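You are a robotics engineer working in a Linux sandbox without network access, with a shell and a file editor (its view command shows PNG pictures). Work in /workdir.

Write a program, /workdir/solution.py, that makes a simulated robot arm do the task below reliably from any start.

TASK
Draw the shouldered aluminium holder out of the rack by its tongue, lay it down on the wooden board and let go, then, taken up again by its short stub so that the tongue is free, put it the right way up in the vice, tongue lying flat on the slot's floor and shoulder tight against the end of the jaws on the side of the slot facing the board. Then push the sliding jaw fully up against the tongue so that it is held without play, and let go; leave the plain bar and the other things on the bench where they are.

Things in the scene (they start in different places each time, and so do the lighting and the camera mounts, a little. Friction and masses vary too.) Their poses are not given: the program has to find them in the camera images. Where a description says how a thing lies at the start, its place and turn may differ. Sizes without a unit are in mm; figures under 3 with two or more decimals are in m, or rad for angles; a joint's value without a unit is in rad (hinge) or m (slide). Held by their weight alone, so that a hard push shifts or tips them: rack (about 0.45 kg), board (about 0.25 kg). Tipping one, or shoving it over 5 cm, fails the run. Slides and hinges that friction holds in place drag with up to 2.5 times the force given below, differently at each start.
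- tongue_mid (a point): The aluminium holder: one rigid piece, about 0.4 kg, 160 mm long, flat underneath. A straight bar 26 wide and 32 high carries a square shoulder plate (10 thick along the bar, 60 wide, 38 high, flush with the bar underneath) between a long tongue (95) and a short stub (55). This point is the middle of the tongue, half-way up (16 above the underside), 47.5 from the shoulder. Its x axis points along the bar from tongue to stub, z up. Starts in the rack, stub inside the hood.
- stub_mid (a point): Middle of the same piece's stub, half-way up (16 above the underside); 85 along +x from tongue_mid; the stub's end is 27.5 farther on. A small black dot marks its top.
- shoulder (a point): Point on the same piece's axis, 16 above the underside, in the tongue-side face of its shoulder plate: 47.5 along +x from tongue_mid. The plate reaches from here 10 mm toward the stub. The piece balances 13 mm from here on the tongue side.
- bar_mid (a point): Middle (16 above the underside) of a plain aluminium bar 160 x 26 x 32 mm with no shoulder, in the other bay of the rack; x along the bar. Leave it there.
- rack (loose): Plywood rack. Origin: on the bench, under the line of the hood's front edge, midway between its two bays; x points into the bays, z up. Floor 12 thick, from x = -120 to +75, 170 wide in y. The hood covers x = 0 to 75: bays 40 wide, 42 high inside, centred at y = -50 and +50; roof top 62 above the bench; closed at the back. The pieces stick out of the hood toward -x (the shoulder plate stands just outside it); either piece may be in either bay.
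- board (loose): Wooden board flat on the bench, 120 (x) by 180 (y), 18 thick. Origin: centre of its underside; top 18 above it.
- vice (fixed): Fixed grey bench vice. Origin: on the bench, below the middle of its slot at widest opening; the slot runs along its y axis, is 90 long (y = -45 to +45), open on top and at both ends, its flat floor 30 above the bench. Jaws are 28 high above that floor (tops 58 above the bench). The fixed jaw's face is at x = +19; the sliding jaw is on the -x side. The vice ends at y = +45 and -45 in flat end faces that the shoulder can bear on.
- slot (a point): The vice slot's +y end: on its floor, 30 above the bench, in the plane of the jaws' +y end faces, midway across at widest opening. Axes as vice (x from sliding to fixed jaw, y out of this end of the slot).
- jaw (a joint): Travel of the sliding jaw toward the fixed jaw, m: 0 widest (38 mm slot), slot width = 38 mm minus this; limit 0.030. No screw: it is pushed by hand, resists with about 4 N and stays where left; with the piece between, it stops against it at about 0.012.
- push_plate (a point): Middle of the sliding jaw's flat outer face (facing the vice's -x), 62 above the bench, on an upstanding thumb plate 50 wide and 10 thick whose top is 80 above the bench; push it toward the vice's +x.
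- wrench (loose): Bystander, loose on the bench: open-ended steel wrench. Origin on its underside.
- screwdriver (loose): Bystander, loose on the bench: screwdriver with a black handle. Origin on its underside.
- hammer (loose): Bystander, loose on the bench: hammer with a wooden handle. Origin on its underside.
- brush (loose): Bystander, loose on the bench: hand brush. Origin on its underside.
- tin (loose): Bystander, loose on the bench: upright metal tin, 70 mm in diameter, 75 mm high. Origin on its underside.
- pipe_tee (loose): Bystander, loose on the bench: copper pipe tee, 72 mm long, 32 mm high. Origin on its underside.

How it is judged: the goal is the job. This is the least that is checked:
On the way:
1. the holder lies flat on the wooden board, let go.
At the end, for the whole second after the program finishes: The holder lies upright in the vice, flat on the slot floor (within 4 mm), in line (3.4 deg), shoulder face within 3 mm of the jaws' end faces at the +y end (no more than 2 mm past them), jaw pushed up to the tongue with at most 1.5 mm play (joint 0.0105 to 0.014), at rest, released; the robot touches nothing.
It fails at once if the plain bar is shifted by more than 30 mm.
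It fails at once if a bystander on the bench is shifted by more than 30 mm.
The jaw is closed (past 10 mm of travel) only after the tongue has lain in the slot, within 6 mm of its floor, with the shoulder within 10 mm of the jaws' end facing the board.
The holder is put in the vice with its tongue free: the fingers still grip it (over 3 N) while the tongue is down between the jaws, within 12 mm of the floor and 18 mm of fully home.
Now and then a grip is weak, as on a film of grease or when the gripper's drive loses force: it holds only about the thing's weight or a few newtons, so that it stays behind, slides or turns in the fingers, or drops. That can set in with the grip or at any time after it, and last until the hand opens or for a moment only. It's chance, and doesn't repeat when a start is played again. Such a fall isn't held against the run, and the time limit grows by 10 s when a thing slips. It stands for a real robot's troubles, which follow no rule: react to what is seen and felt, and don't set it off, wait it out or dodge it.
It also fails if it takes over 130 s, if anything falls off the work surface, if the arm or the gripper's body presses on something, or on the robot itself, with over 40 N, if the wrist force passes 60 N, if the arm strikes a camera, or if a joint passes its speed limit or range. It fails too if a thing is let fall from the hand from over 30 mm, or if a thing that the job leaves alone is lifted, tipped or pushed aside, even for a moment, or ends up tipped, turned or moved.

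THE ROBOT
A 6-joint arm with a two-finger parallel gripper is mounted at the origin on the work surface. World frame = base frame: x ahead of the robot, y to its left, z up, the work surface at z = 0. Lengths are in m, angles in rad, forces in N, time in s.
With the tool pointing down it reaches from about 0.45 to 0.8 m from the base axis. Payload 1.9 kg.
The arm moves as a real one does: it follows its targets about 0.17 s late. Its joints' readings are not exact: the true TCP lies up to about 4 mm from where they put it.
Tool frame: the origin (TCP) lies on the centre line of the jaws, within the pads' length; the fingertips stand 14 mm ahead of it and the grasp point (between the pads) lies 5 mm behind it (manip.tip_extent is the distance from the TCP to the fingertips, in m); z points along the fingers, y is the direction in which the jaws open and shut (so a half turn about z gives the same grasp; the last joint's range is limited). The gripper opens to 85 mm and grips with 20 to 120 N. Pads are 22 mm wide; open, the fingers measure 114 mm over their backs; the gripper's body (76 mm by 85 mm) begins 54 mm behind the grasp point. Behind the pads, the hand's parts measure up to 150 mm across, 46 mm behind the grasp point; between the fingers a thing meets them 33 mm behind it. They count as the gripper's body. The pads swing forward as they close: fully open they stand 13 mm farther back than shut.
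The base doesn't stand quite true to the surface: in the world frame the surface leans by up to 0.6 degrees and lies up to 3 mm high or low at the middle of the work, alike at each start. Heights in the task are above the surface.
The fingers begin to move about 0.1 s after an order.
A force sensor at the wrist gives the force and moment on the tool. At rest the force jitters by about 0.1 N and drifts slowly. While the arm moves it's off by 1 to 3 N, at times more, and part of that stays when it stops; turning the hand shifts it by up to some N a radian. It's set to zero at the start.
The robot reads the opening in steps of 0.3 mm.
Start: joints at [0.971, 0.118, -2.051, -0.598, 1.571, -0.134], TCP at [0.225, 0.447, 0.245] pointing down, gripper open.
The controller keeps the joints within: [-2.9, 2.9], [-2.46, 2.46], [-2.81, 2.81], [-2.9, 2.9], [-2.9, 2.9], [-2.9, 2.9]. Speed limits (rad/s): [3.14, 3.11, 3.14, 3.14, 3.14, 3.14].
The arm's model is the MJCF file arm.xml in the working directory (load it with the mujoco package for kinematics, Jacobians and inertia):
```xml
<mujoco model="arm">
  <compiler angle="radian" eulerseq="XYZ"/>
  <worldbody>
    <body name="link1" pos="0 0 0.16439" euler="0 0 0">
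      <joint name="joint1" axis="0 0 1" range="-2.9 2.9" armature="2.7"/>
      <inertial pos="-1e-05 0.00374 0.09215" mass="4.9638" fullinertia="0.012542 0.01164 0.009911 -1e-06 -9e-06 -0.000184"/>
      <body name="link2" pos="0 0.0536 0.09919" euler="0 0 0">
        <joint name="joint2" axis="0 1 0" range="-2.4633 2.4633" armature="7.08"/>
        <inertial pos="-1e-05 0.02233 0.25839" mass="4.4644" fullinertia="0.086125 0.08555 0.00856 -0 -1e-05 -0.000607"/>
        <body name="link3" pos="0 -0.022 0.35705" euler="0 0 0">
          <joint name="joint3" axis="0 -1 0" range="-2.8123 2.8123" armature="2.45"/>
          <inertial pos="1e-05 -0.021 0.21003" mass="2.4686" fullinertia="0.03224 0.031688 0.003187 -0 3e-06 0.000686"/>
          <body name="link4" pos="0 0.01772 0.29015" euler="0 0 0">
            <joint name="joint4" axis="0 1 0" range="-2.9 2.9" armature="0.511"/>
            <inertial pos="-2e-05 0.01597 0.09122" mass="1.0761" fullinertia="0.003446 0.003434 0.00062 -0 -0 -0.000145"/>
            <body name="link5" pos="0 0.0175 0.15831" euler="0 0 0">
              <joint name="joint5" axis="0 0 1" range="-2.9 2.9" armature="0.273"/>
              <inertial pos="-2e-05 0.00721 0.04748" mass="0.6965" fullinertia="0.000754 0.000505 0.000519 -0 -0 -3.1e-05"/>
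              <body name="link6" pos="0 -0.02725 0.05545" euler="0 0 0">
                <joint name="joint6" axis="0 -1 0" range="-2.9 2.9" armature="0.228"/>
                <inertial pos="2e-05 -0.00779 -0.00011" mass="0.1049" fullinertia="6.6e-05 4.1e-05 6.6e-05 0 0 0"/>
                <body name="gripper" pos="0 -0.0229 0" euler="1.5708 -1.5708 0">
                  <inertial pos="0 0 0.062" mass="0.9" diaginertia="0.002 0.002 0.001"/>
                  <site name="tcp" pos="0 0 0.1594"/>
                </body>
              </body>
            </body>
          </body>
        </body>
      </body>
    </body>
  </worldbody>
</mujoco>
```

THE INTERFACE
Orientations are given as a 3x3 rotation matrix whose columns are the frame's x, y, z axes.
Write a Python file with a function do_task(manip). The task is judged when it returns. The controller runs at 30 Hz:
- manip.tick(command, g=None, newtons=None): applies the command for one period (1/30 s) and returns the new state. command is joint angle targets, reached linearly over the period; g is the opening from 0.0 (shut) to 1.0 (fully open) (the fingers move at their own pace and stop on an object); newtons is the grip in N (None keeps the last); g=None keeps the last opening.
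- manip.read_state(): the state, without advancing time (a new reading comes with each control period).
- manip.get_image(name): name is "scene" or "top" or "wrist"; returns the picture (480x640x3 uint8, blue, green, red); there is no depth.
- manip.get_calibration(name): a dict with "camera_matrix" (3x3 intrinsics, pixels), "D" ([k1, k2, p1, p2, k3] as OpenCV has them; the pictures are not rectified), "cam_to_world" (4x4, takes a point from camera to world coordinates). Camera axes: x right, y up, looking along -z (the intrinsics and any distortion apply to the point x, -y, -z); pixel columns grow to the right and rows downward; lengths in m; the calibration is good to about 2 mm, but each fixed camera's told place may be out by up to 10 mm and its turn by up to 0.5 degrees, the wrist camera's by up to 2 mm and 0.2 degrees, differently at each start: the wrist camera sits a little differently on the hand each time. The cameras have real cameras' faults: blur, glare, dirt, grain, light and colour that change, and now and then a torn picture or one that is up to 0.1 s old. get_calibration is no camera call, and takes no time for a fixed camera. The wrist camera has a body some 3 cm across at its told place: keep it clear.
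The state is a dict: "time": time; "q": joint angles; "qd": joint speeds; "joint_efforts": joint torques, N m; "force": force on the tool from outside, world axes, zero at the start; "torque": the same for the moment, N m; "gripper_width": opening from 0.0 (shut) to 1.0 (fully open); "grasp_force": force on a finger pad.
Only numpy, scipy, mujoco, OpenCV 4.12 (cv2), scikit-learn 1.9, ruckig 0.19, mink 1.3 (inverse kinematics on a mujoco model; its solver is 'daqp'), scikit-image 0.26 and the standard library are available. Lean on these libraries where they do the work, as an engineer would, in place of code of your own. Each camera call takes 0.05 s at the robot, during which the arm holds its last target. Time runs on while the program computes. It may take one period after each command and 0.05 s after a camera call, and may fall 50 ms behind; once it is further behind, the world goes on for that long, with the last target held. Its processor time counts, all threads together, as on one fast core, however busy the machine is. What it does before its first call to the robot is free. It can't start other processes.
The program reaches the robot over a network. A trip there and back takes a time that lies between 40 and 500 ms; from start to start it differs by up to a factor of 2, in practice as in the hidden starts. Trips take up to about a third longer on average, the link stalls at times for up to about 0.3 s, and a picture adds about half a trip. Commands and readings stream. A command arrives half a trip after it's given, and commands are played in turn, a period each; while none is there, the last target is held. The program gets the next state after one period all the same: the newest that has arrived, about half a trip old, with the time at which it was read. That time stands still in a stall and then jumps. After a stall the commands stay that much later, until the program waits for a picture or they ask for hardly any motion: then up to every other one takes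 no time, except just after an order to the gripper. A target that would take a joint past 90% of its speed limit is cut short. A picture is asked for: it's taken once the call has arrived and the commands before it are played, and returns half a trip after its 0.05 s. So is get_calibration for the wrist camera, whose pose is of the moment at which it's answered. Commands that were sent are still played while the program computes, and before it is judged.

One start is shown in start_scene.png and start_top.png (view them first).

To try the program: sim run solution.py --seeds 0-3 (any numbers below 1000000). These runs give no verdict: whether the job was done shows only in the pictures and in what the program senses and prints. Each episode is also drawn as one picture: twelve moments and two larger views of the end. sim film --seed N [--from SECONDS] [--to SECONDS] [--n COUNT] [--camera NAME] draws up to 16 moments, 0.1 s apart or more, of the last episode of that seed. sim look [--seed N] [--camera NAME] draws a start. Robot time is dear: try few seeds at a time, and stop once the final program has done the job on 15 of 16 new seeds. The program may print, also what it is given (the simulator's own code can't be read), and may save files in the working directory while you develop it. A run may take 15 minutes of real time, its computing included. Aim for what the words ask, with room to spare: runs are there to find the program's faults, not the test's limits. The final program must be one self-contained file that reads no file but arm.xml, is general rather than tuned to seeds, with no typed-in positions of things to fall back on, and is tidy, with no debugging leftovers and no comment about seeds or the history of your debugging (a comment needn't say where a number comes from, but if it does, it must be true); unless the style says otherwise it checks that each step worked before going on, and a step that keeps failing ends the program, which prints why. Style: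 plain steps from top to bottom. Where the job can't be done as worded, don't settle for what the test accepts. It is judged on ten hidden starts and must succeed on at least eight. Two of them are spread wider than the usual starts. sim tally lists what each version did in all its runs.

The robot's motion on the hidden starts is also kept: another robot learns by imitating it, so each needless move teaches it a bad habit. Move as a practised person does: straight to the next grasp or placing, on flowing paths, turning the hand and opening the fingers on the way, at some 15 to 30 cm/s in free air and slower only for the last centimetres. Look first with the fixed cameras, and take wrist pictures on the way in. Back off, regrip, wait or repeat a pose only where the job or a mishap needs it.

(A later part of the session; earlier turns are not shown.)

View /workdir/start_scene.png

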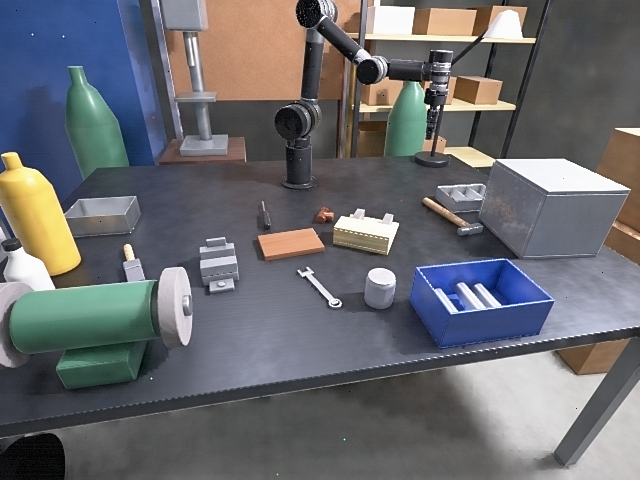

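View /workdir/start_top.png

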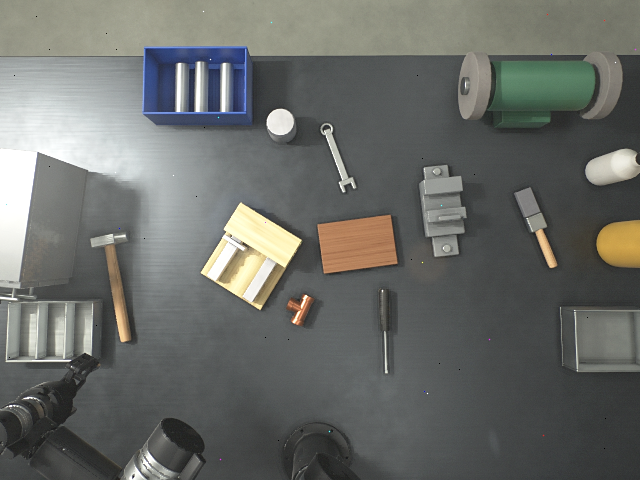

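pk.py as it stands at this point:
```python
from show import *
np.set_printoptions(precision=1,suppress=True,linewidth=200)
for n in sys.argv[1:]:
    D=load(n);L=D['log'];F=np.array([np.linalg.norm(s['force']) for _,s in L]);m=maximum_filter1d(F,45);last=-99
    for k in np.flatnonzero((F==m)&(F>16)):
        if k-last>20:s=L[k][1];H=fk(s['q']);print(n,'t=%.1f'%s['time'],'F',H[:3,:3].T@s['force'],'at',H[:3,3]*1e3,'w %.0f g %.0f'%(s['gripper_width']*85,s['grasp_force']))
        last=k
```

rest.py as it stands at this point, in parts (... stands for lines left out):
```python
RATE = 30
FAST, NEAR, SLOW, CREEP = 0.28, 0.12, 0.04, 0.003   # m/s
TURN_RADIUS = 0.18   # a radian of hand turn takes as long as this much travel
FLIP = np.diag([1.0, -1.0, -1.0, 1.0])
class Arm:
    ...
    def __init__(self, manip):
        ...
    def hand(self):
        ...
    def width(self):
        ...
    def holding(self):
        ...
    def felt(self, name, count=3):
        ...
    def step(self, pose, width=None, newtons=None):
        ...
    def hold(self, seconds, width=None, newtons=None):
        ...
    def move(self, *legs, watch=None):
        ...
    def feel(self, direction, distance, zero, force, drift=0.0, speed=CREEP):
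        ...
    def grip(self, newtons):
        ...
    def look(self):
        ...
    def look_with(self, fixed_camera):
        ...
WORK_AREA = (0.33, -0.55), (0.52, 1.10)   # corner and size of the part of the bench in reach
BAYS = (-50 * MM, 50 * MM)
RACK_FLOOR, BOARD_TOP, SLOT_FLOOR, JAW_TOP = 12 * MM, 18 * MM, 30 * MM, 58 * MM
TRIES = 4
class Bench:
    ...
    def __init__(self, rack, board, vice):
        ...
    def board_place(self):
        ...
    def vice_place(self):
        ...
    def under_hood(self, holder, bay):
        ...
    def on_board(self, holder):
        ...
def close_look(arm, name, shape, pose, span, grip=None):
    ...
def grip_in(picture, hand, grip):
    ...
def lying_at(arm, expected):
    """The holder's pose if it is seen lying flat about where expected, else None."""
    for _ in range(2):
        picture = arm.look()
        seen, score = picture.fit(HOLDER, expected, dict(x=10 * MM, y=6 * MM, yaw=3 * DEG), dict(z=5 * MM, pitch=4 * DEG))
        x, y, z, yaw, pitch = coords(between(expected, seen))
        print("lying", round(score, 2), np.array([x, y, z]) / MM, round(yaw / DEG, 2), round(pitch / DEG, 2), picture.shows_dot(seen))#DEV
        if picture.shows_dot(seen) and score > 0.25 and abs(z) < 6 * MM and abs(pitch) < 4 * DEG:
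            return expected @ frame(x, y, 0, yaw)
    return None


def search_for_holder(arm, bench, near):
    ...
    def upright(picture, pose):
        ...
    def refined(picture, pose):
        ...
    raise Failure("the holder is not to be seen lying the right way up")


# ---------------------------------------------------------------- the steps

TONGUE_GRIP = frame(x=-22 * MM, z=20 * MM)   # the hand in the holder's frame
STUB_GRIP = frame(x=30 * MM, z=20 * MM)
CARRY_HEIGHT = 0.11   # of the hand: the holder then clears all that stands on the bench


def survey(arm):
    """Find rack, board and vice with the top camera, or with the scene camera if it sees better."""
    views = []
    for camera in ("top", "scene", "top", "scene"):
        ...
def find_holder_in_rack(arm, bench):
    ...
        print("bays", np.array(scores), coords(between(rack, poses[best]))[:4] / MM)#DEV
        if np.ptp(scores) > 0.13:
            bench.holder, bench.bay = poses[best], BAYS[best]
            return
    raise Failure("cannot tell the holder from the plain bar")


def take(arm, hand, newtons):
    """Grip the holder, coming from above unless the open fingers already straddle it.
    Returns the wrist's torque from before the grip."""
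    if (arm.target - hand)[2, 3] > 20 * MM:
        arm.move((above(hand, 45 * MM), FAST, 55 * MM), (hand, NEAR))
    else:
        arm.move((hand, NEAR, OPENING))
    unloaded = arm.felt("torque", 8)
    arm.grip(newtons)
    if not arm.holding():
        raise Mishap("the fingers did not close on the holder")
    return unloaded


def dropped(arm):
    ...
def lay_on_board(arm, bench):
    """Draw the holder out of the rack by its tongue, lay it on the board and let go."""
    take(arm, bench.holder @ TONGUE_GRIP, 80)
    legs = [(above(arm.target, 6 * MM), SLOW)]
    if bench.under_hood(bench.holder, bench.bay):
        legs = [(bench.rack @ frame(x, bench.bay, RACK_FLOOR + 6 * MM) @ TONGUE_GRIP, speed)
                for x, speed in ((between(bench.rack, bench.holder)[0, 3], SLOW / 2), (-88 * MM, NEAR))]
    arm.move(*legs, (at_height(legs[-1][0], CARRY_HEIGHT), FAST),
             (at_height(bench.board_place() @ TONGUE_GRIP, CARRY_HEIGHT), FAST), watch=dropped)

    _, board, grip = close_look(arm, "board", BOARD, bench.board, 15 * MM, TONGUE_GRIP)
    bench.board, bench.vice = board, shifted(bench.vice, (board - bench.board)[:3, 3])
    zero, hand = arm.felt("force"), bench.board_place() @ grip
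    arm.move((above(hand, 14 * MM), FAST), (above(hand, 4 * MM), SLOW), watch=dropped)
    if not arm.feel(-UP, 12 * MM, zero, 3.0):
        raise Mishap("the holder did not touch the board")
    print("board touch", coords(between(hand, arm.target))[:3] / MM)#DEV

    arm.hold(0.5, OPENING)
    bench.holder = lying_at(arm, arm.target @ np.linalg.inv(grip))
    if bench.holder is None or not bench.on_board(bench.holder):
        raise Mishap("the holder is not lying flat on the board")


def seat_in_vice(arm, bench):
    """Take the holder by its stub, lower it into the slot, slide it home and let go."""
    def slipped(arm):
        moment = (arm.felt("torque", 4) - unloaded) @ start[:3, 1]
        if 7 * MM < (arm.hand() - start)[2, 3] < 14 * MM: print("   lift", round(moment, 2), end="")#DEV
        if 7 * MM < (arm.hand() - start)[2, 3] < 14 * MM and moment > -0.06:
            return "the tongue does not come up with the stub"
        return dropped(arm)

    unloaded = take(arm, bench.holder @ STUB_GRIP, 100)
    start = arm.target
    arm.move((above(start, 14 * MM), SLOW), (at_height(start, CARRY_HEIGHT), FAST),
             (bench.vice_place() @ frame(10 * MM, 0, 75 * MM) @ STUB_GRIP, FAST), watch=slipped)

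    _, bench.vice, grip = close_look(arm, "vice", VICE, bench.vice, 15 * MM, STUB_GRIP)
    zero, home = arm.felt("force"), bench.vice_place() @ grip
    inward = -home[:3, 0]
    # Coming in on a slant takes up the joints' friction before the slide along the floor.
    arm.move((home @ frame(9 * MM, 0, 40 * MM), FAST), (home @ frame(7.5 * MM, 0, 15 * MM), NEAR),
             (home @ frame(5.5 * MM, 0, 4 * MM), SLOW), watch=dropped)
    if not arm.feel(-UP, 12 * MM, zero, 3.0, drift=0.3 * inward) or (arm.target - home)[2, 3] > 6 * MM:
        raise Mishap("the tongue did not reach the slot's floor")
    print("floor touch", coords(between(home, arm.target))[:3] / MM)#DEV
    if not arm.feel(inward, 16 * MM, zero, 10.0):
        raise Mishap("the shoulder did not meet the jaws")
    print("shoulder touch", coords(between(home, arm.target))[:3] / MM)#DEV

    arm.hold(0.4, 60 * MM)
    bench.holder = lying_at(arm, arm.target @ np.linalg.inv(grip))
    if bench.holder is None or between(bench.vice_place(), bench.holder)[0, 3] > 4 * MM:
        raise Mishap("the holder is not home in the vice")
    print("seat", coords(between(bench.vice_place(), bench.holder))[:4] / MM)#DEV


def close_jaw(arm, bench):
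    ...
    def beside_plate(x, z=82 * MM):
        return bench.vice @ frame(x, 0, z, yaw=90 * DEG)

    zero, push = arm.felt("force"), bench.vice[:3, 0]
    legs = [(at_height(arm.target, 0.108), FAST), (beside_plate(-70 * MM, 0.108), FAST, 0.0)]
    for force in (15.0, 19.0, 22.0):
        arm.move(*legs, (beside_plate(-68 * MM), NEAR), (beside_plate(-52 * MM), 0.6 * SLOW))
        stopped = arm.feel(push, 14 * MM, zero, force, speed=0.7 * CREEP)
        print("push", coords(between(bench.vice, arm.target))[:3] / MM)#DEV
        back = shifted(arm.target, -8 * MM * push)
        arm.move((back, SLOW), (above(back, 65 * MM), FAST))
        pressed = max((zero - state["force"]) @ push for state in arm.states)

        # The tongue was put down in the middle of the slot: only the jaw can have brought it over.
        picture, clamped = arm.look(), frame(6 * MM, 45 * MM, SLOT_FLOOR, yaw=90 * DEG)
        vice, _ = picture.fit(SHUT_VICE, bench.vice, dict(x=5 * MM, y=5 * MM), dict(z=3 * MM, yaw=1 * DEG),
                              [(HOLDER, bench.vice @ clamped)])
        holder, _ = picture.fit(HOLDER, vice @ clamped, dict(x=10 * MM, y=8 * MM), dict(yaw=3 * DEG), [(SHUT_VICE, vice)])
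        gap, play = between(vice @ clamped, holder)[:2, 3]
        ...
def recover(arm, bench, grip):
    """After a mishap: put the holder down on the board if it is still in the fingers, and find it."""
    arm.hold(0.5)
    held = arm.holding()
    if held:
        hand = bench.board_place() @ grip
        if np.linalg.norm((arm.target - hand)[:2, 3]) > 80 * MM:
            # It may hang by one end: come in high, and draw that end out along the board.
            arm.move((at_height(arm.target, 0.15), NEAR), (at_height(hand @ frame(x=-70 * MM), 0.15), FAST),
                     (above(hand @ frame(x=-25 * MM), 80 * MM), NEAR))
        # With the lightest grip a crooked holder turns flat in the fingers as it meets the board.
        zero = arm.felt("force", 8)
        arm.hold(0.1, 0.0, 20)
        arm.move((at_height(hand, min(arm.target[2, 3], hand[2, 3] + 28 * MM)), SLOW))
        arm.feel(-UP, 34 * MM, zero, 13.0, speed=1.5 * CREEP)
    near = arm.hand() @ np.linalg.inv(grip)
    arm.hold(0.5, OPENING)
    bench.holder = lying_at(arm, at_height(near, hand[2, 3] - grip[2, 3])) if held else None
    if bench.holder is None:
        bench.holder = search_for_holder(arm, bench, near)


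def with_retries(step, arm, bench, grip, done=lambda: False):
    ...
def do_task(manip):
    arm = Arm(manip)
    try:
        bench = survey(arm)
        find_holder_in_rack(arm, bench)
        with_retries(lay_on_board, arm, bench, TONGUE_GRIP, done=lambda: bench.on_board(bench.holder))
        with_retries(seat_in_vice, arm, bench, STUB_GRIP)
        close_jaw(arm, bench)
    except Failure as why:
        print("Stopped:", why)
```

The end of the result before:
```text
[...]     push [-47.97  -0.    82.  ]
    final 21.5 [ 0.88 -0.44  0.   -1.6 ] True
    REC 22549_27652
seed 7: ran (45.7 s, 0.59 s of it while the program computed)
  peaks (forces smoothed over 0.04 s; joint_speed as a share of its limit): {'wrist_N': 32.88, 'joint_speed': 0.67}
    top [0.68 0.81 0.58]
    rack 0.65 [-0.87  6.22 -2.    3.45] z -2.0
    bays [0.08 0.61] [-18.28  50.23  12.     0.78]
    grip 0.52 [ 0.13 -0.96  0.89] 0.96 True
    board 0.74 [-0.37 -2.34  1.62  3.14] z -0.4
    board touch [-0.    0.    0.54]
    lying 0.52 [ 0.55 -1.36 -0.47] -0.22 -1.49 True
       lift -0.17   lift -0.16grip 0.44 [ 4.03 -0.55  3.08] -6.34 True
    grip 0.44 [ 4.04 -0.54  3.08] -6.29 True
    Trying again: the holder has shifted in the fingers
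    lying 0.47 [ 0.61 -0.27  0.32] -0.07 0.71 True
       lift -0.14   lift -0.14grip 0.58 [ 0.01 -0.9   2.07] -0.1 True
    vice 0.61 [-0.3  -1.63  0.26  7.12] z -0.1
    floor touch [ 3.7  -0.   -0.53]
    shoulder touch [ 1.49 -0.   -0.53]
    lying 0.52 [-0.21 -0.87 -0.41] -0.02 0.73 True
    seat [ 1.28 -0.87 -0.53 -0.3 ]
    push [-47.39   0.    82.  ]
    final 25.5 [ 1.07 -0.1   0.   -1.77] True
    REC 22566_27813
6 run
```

```bash
cd /workdir; python show.py 22532; cp m2.png m3.png; python show.py 22566; python pk.py 22521 22520 22519 22532 22549 22566
```

View /workdir/m3.png

View /workdir/m2.png

View /workdir/m.png

```text
22521 t=13.4 F [ 1.2  3.2 16.2] at [444.1 -80.3  37.6] w 25 g 86
22521 t=25.2 F [14.4  4.   7.3] at [ 593.4 -326.1   49.4] w 24 g 100
22521 t=31.5 F [ 8.2 29.7 20.6] at [ 527.4 -391.4   81.4] w -0 g 15
22520 t=13.8 F [ 1.7  4.9 17. ] at [ 508.8 -130.6   38.8] w 25 g 85
22520 t=25.2 F [15.   6.3 11.2] at [ 571.5 -259.3   50.4] w 24 g 103
22520 t=31.6 F [ 5.  29.7 21.6] at [ 507.4 -327.    82.4] w -0 g 15
22519 t=24.2 F [13.5  3.6 16.6] at [ 570.5 -139.9   47.9] w 24 g 103
22519 t=30.6 F [ 6.1 30.9 21.5] at [ 503.5 -205.8   79.1] w -0 g 16
22532 t=24.0 F [-0.7  5.5 21.1] at [522.5  10.8  39.5] w 25 g 54
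22532 t=33.6 F [12.1  4.3 12.8] at [ 641.5 -143.7   48.3] w 24 g 102
22532 t=39.4 F [10.2 28.2 16.1] at [ 581.6 -214.4   78.8] w -0 g 14
22549 t=13.2 F [ 0.6  5.9 18.1] at [462.5  37.1  41.8] w 24 g 101
22549 t=21.2 F [14.9  9.3 16.9] at [ 505.9 -107.7   53.7] w 24 g 101
22549 t=26.9 F [ 4.9 23.9 18.4] at [ 462.5 -189.1   83.9] w -0 g 11
22566 t=36.7 F [14.4  5.6 10.6] at [ 547.1 -267.6   50.3] w 24 g 100
22566 t=42.8 F [ 9.6 25.8 19.3] at [ 485.2 -336.7   82.5] w -0 g 13
```

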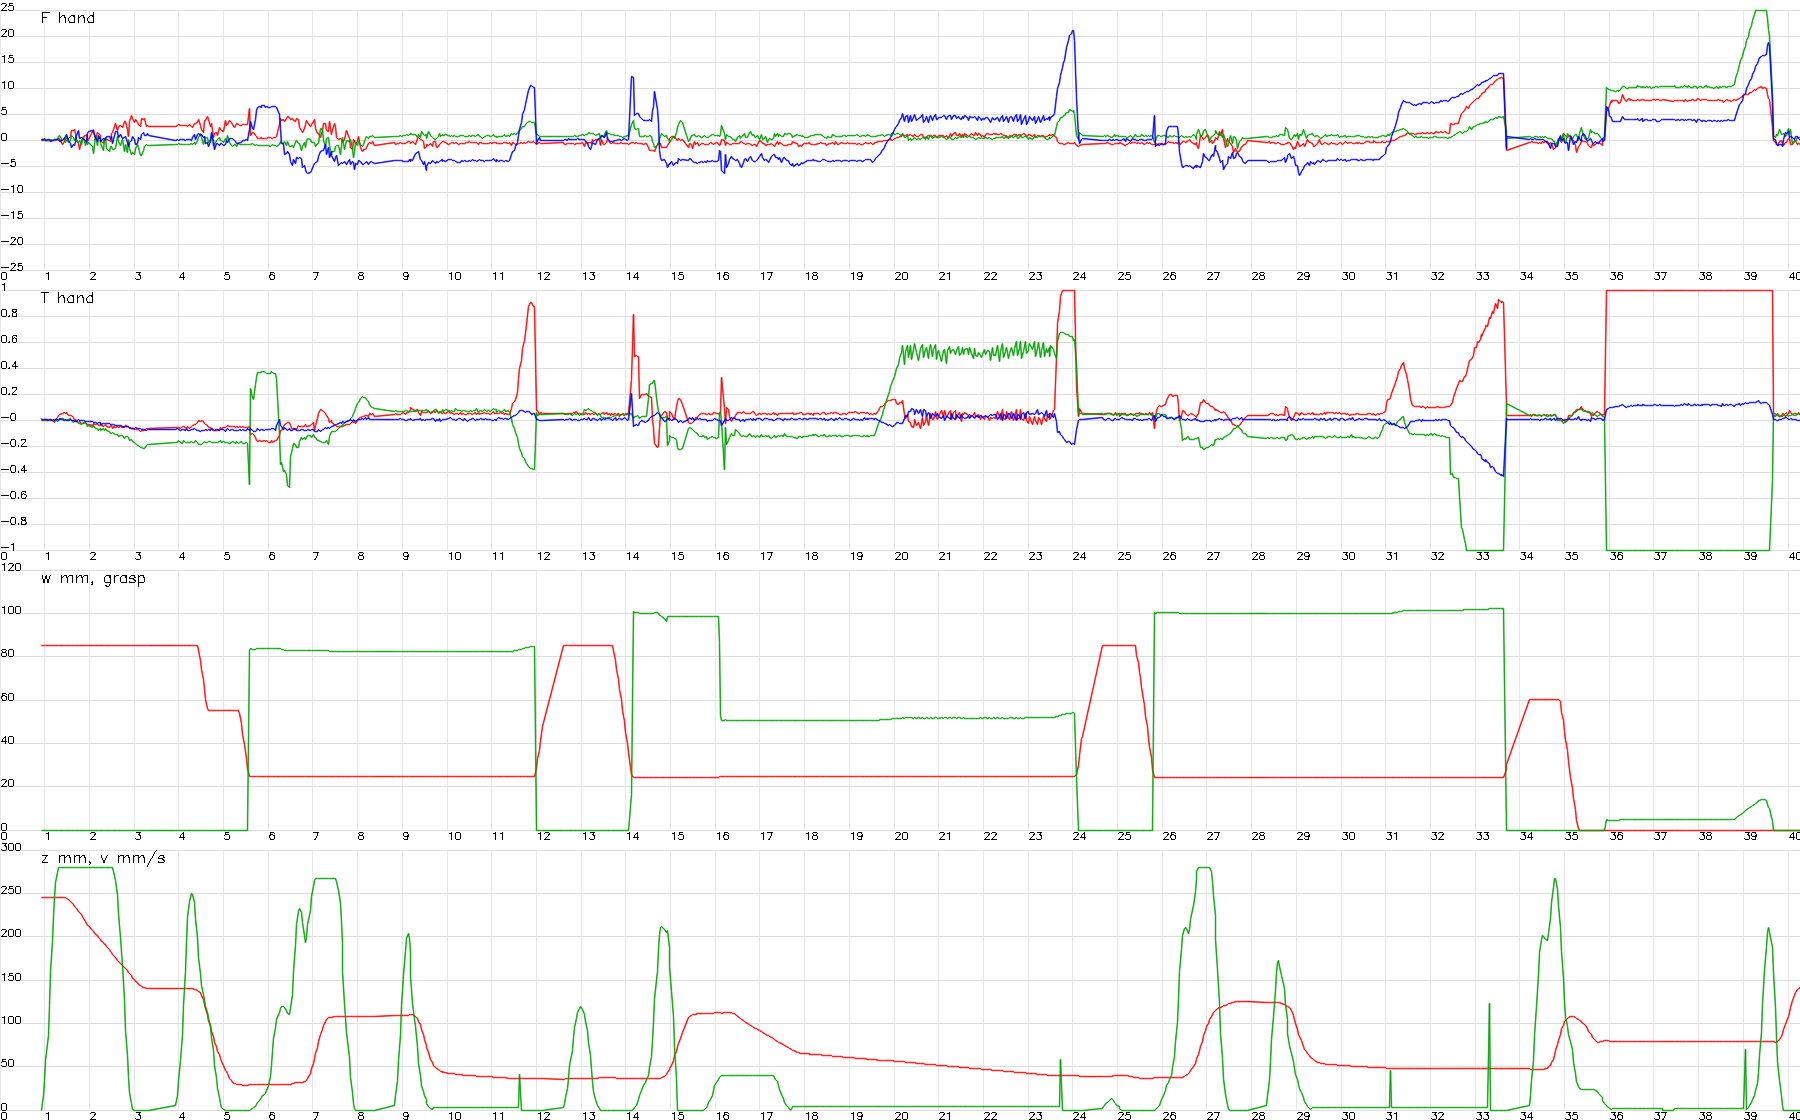

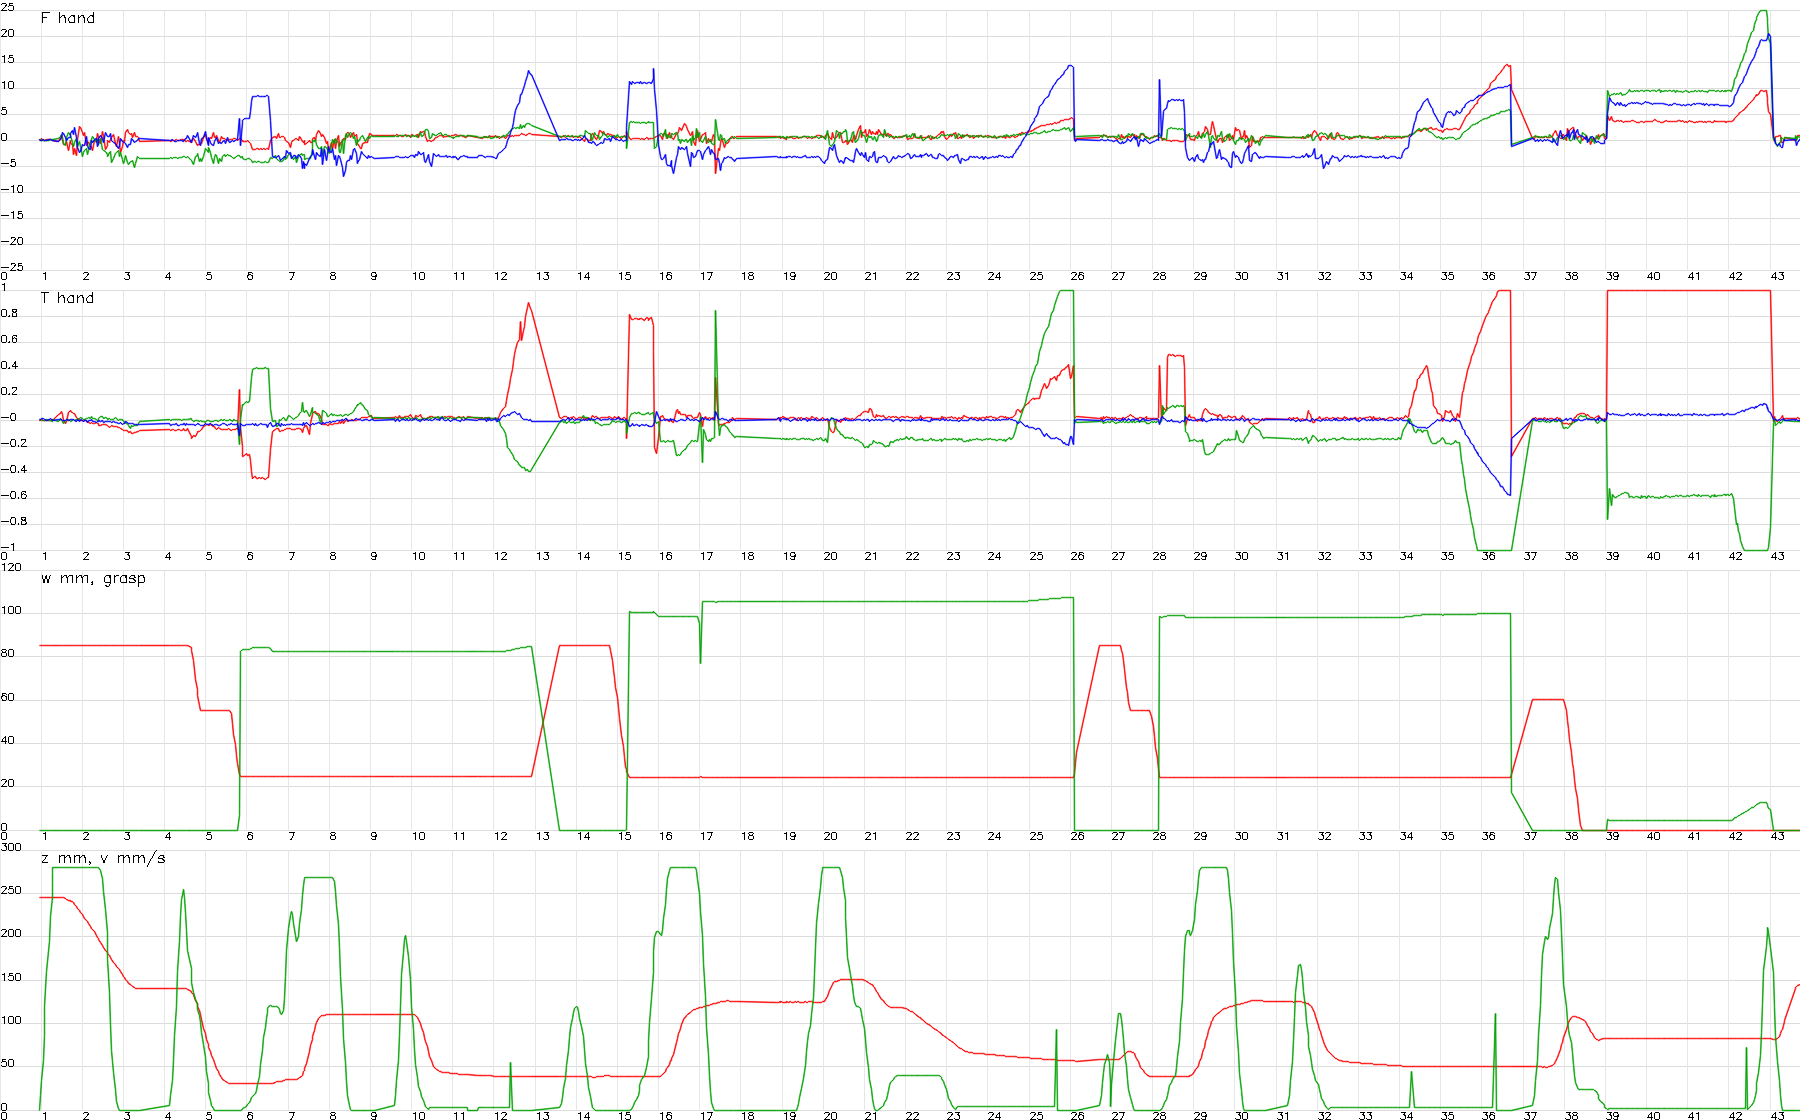

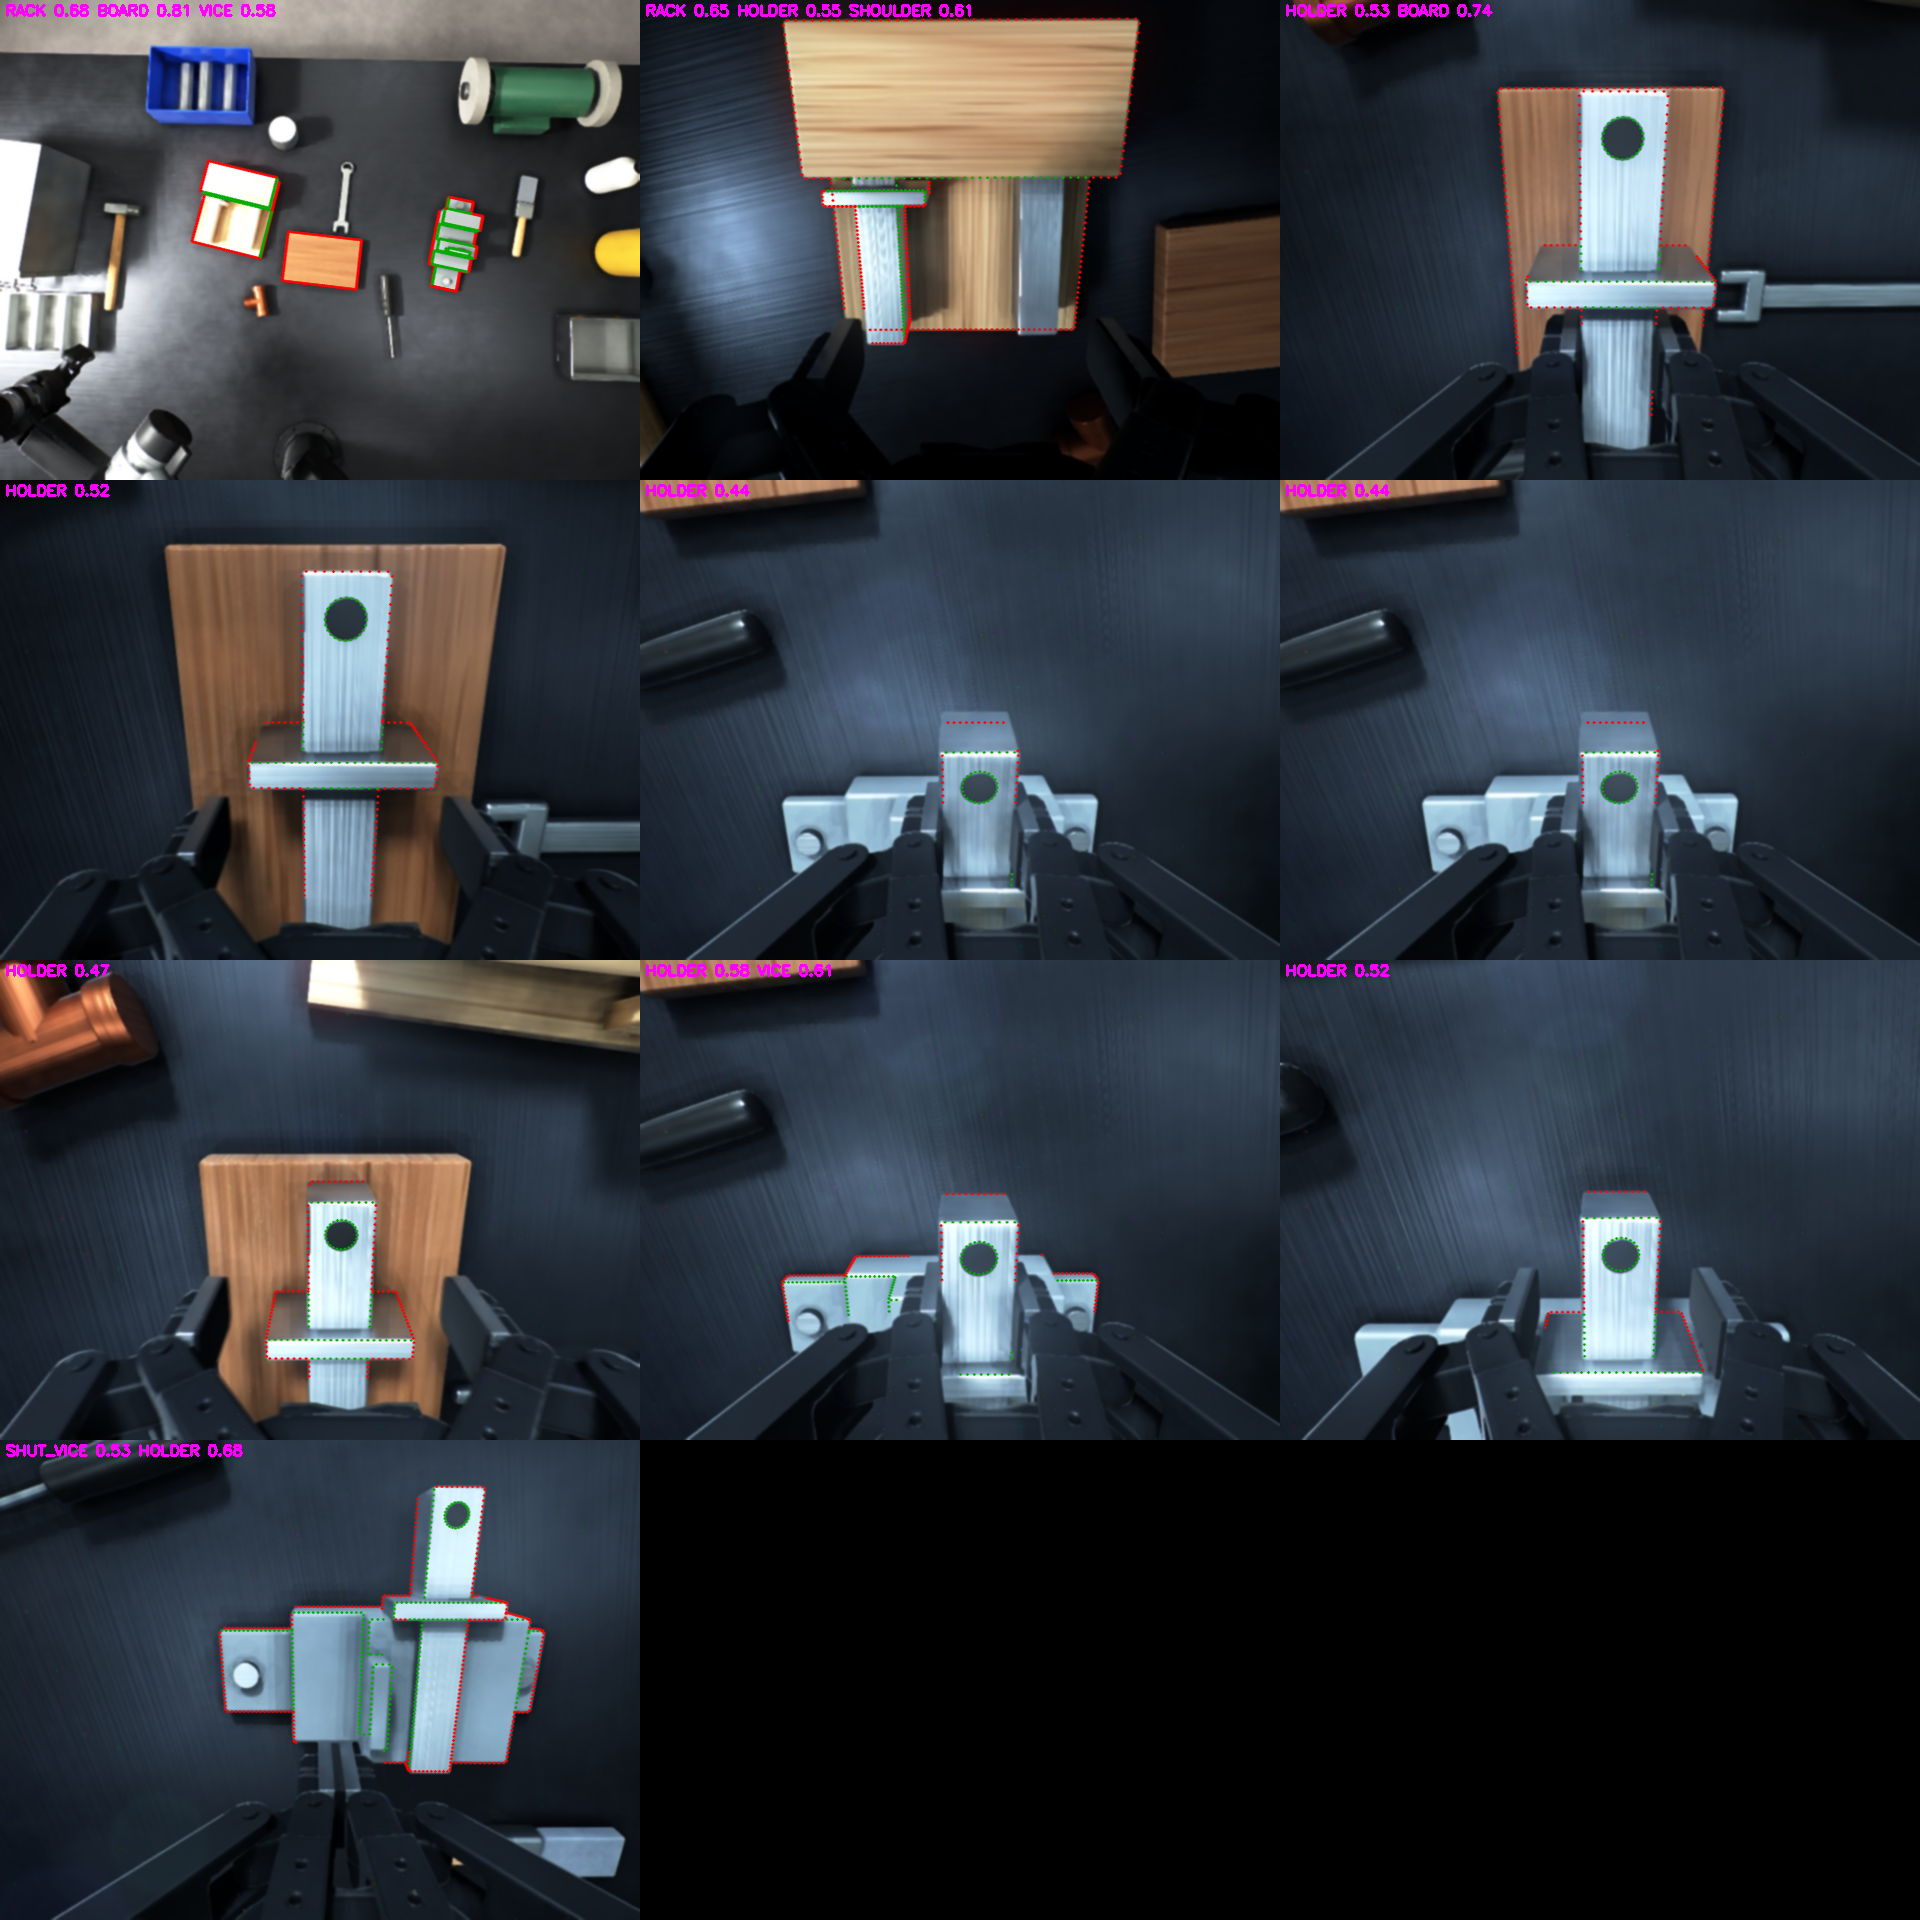

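```bash
cd /workdir; python - <<'E'
s=open('rest.py').read()
def rep(a,b,new):
    global s
    i=s.index(a);j=s.index(b,i);s=s[:i]+new+s[j:]
rep("    take(arm, bench.holder @ TONGUE_GRIP","    arm.move(*legs, (at_height(legs[-1][0]",'''    def drawn(depth, tilt):
        """The hand, with the stub's end this deep in the bay, just off the floor."""
        return bench.rack @ frame(depth, bench.bay, RACK_FLOOR + 4.5 * MM, pitch=tilt) @ frame(x=-65 * MM) @ TONGUE_GRIP

    take(arm, bench.holder @ TONGUE_GRIP)
    legs = [(above(arm.target, 10 * MM), SLOW)]
    if bench.under_hood(bench.holder, bench.bay):
        # The tongue rises as far as the hood allows, to pass over what lies in front of the rack.
        depth = between(bench.rack, bench.holder)[0, 3] + 65 * MM
        legs = [(drawn(depth, 3.5 * DEG), 0.8 * SLOW), (drawn(min(depth, 24 * MM), 8 * DEG), 2 * SLOW),
                (drawn(-20 * MM, 9 * DEG), NEAR)]
''')
s=s.replace("arm.move(*legs, (at_height(legs[-1][0], CARRY_HEIGHT), FAST),","x, y, _, yaw, _ = coords(legs[-1][0])\n    arm.move(*legs, (frame(x, y, CARRY_HEIGHT, yaw), FAST),")
s=s.replace("def take(arm, hand, newtons):","def take(arm, hand):").replace("arm.grip(newtons)","arm.grip(GRIP_FORCE)").replace("STUB_GRIP, 100)","STUB_GRIP)").replace("FAST, 55 * MM), (hand, NEAR))","FAST, 48 * MM), (hand, NEAR))")
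s=s.replace("CARRY_HEIGHT = 0.11","GRIP_FORCE = 65.0\nCARRY_HEIGHT = 0.11")
rep("        # With the lightest grip","    bench.holder = lying_at(arm, at_height",'''        # A crooked holder turns flat in the fingers under less force than ends this descent.
        zero = arm.felt("force", 8)
        arm.move((at_height(hand, min(arm.target[2, 3], hand[2, 3] + 28 * MM)), SLOW))
        arm.feel(-UP, 34 * MM, zero, 21.0, speed=1.5 * CREEP)
    near = arm.hand() @ np.linalg.inv(grip)
    arm.hold(0.5, OPENING if held else np.clip(arm.width() + 15 * MM, 48 * MM, OPENING))
''')
s=s.replace("dict(x=10 * MM, y=6 * MM, yaw=3 * DEG), dict(z=5 * MM, pitch=4 * DEG)","dict(x=13 * MM, y=6 * MM, yaw=3 * DEG), dict(z=5 * MM, pitch=4 * DEG)")
l='        pressed = max((zero - state["force"]) @ push for state in arm.states)\n'
s=s.replace(l,'').replace("        gap, play =",l+"        gap, play =")
open('rest.py','w').write(s)
E
cat > inj.py <<'E'

# dev only: let the fingers go slack at a chosen moment, to exercise the recovery
_job2=do_task
class _M:
    def __init__(s,m): s.m=m;s.k=None;s.n=0;s.prev=False
    def __getattr__(s,a): return getattr(s.m,a)
    def tick(s,q,g=None,newtons=None):
        if g is not None: s.g=g
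        if newtons is not None and g==0.0 and s.k is None: s.on=True
        if getattr(s,'on',0) and newtons is None: s.on=False;s.n+=1;s.k=0 if s.n==WHICH else None
        if s.k is not None:
            s.k+=1
            if s.k==AT: print('INJECT');g=26.6/85
            if s.k==AT+12: g=s.g
        return s.m.tick(q,g,newtons)
def do_task(manip): _job2(_M(manip))
E
mv data/r_* old/
mk(){ (cat vis.py rest.py; echo "WHICH,AT=$2,$3"; cat inj.py rec.py) > dev_$1.py; }
mk a 1 18; mk b 1 62; mk c 2 8; mk d 2 34
for x in "a 11" "b 13" "c 18" "d 17"; do set -- $x; sim run dev_$1.py --seeds $2 | grep -v -e printed; done
```

```text
seed 11: ran (44.34 s, 1.38 s of it while the program computed)
  peaks (forces smoothed over 0.04 s; joint_speed as a share of its limit): {'wrist_N': 34.08, 'joint_speed': 0.68}
    top [0.4  0.71 0.5 ]
    rack 0.66 [ 9.2  -0.47 -1.96  6.49] z -2.0
    bays [0.63 0.14] [-29.06 -52.1   12.   -20.73]
    INJECT
    grip 0.15 [10.64  0.12 13.58] 4.53 True
    grip 0.16 [10.47  0.08 13.06] 0.86 True
    Trying again: the holder has shifted in the fingers
    lying 0.33 [11.01 -4.48  4.32] -0.6 -5.64 False
    lying 0.33 [ 9.87 -4.43  1.35] -0.61 -2.9 False
    search 0.65 [ 0.45  0.03  0.02  1.43 -0.1 ]
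    search closer 0.57 [ 0.45  0.03  0.02  1.43 -0.07]
    grip 0.52 [1.51 0.09 1.32] -0.59 True
    board 0.55 [ 2.03 -6.2   1.34  4.72] z -0.6
    board touch [-0.    0.    3.41]
    lying 0.52 [ 1.42 -0.03 -3.85] 0.19 -1.91 True
       lift -0.2   lift -0.2   lift -0.2grip 0.58 [2.43 0.61 5.91] 0.58 True
    vice 0.64 [ 1.07  3.21 -1.61  2.68] z -2.2
    floor touch [ 3.31 -0.   -1.75]
    shoulder touch [ 1.01 -0.   -1.75]
    lying 0.52 [ 0.19 -0.17  1.37] -0.4 0.91 True
    seat [ 1.2  -0.17 -1.75 -7.03]
    push [-48.83  -0.    82.  ]
    final 26.9 [ 0.92  0.28  0.   -1.22] True
    REC 22707_32086
seed 11 drawn, picture: /workdir/pics/film_35_11.png
1 run
seed 13: ran (15.02 s, 1.15 s of it while the program computed)
  peaks (forces smoothed over 0.04 s; joint_speed as a share of its limit): {'wrist_N': 11.89, 'joint_speed': 0.66}
    top [0.67 0.76 0.53]
    rack 0.71 [-8.63 -7.39 -1.06  8.27] z -1.1
    bays [0.56 0.09] [-30.55 -52.5   12.    -3.53]
    INJECT
    grip 0.14 [-2.39 -1.2  -0.56] -4.64 False
    grip 0.14 [-2.73 -1.22 -1.18] -4.92 False
    Trying again: the holder has shifted in the fingers
    search 0.19 [ 0.67 -0.14 -0.01 -2.99 -0.01]
    search 0.0 [ 0.52  0.09  0.   -1.4   0.07]
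    Stopped: the holder is not to be seen lying the right way up
    REC 22723_865
seed 13 drawn, picture: /workdir/pics/film_36_13.png
1 run
seed 18: ran (41.83 s, 1.33 s of it while the program computed)
  peaks (forces smoothed over 0.04 s; joint_speed as a share of its limit): {'wrist_N': 34.12, 'joint_speed': 0.64}
    top [0.71 0.83 0.64]
    rack 0.62 [-5.58 -1.75 -1.01  8.23] z -1.0
    bays [0.12 0.33] [-14.12  52.52  12.   -33.28]
    grip 0.44 [ 0.39 -0.12  0.62] 0.84 True
    board 0.67 [ 2.11 -3.98  2.05  4.19] z 1.0
    board touch [-0.   -0.    0.03]
    lying 0.41 [-0.99 -0.67 -0.4 ] -0.63 0.51 True
    INJECT
       lift -0.03Trying again: the tongue does not come up with the stub
    search 0.46 [ 0.5   0.04  0.01  1.67 -0.04]
    search closer 0.54 [0.51 0.04 0.02 1.67 0.02]
       lift -0.12   lift -0.12grip 0.48 [1.57 0.15 1.27] -0.44 True
    vice 0.5 [ 0.42 -2.24 -1.49  7.01] z -0.4
    floor touch [ 3.13 -0.   -1.63]
    shoulder touch [ 0.98 -0.   -1.63]
    lying 0.39 [-0.31 -0.46 -1.2 ] -1.66 -0.44 True
    seat [  0.66  -0.46  -1.63 -29.02]
    push [-47.99   0.    82.  ]
    final 28.0 [ 1.06  0.04  0.   -4.51] True
    REC 22761_1687
seed 18 drawn, picture: /workdir/pics/film_37_18.png
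1 run
seed 17: ran (25.73 s, 1.33 s of it while the program computed)
  peaks (forces smoothed over 0.04 s; joint_speed as a share of its limit): {'wrist_N': 19.12, 'joint_speed': 0.61}
    top [0.7  0.77 0.57]
    rack 0.61 [11.54 -1.37 -1.07  7.63] z -1.1
    bays [0.02 0.66] [-19.73  53.32  12.   -33.71]
    grip 0.55 [ 0.6  -0.72  1.32] 0.9 True
    board 0.74 [ 0.2  -0.57  2.14  4.41] z 1.1
    board touch [0.   0.   0.61]
    lying 0.53 [-0.38 -0.73 -0.49] -0.28 -0.23 True
       lift -0.17   lift -0.17   lift -0.16INJECT
    Trying again: the holder has slipped out of the fingers
    search 0.0 [ 0.5  -0.17 -0.    1.39 -0.04]
    search 0.0 [ 0.52 -0.13  0.    1.4   0.02]
    Stopped: the holder is not to be seen lying the right way up
    REC 22786_2747
seed 17 drawn, picture: /workdir/pics/film_38_17.png
1 run
```

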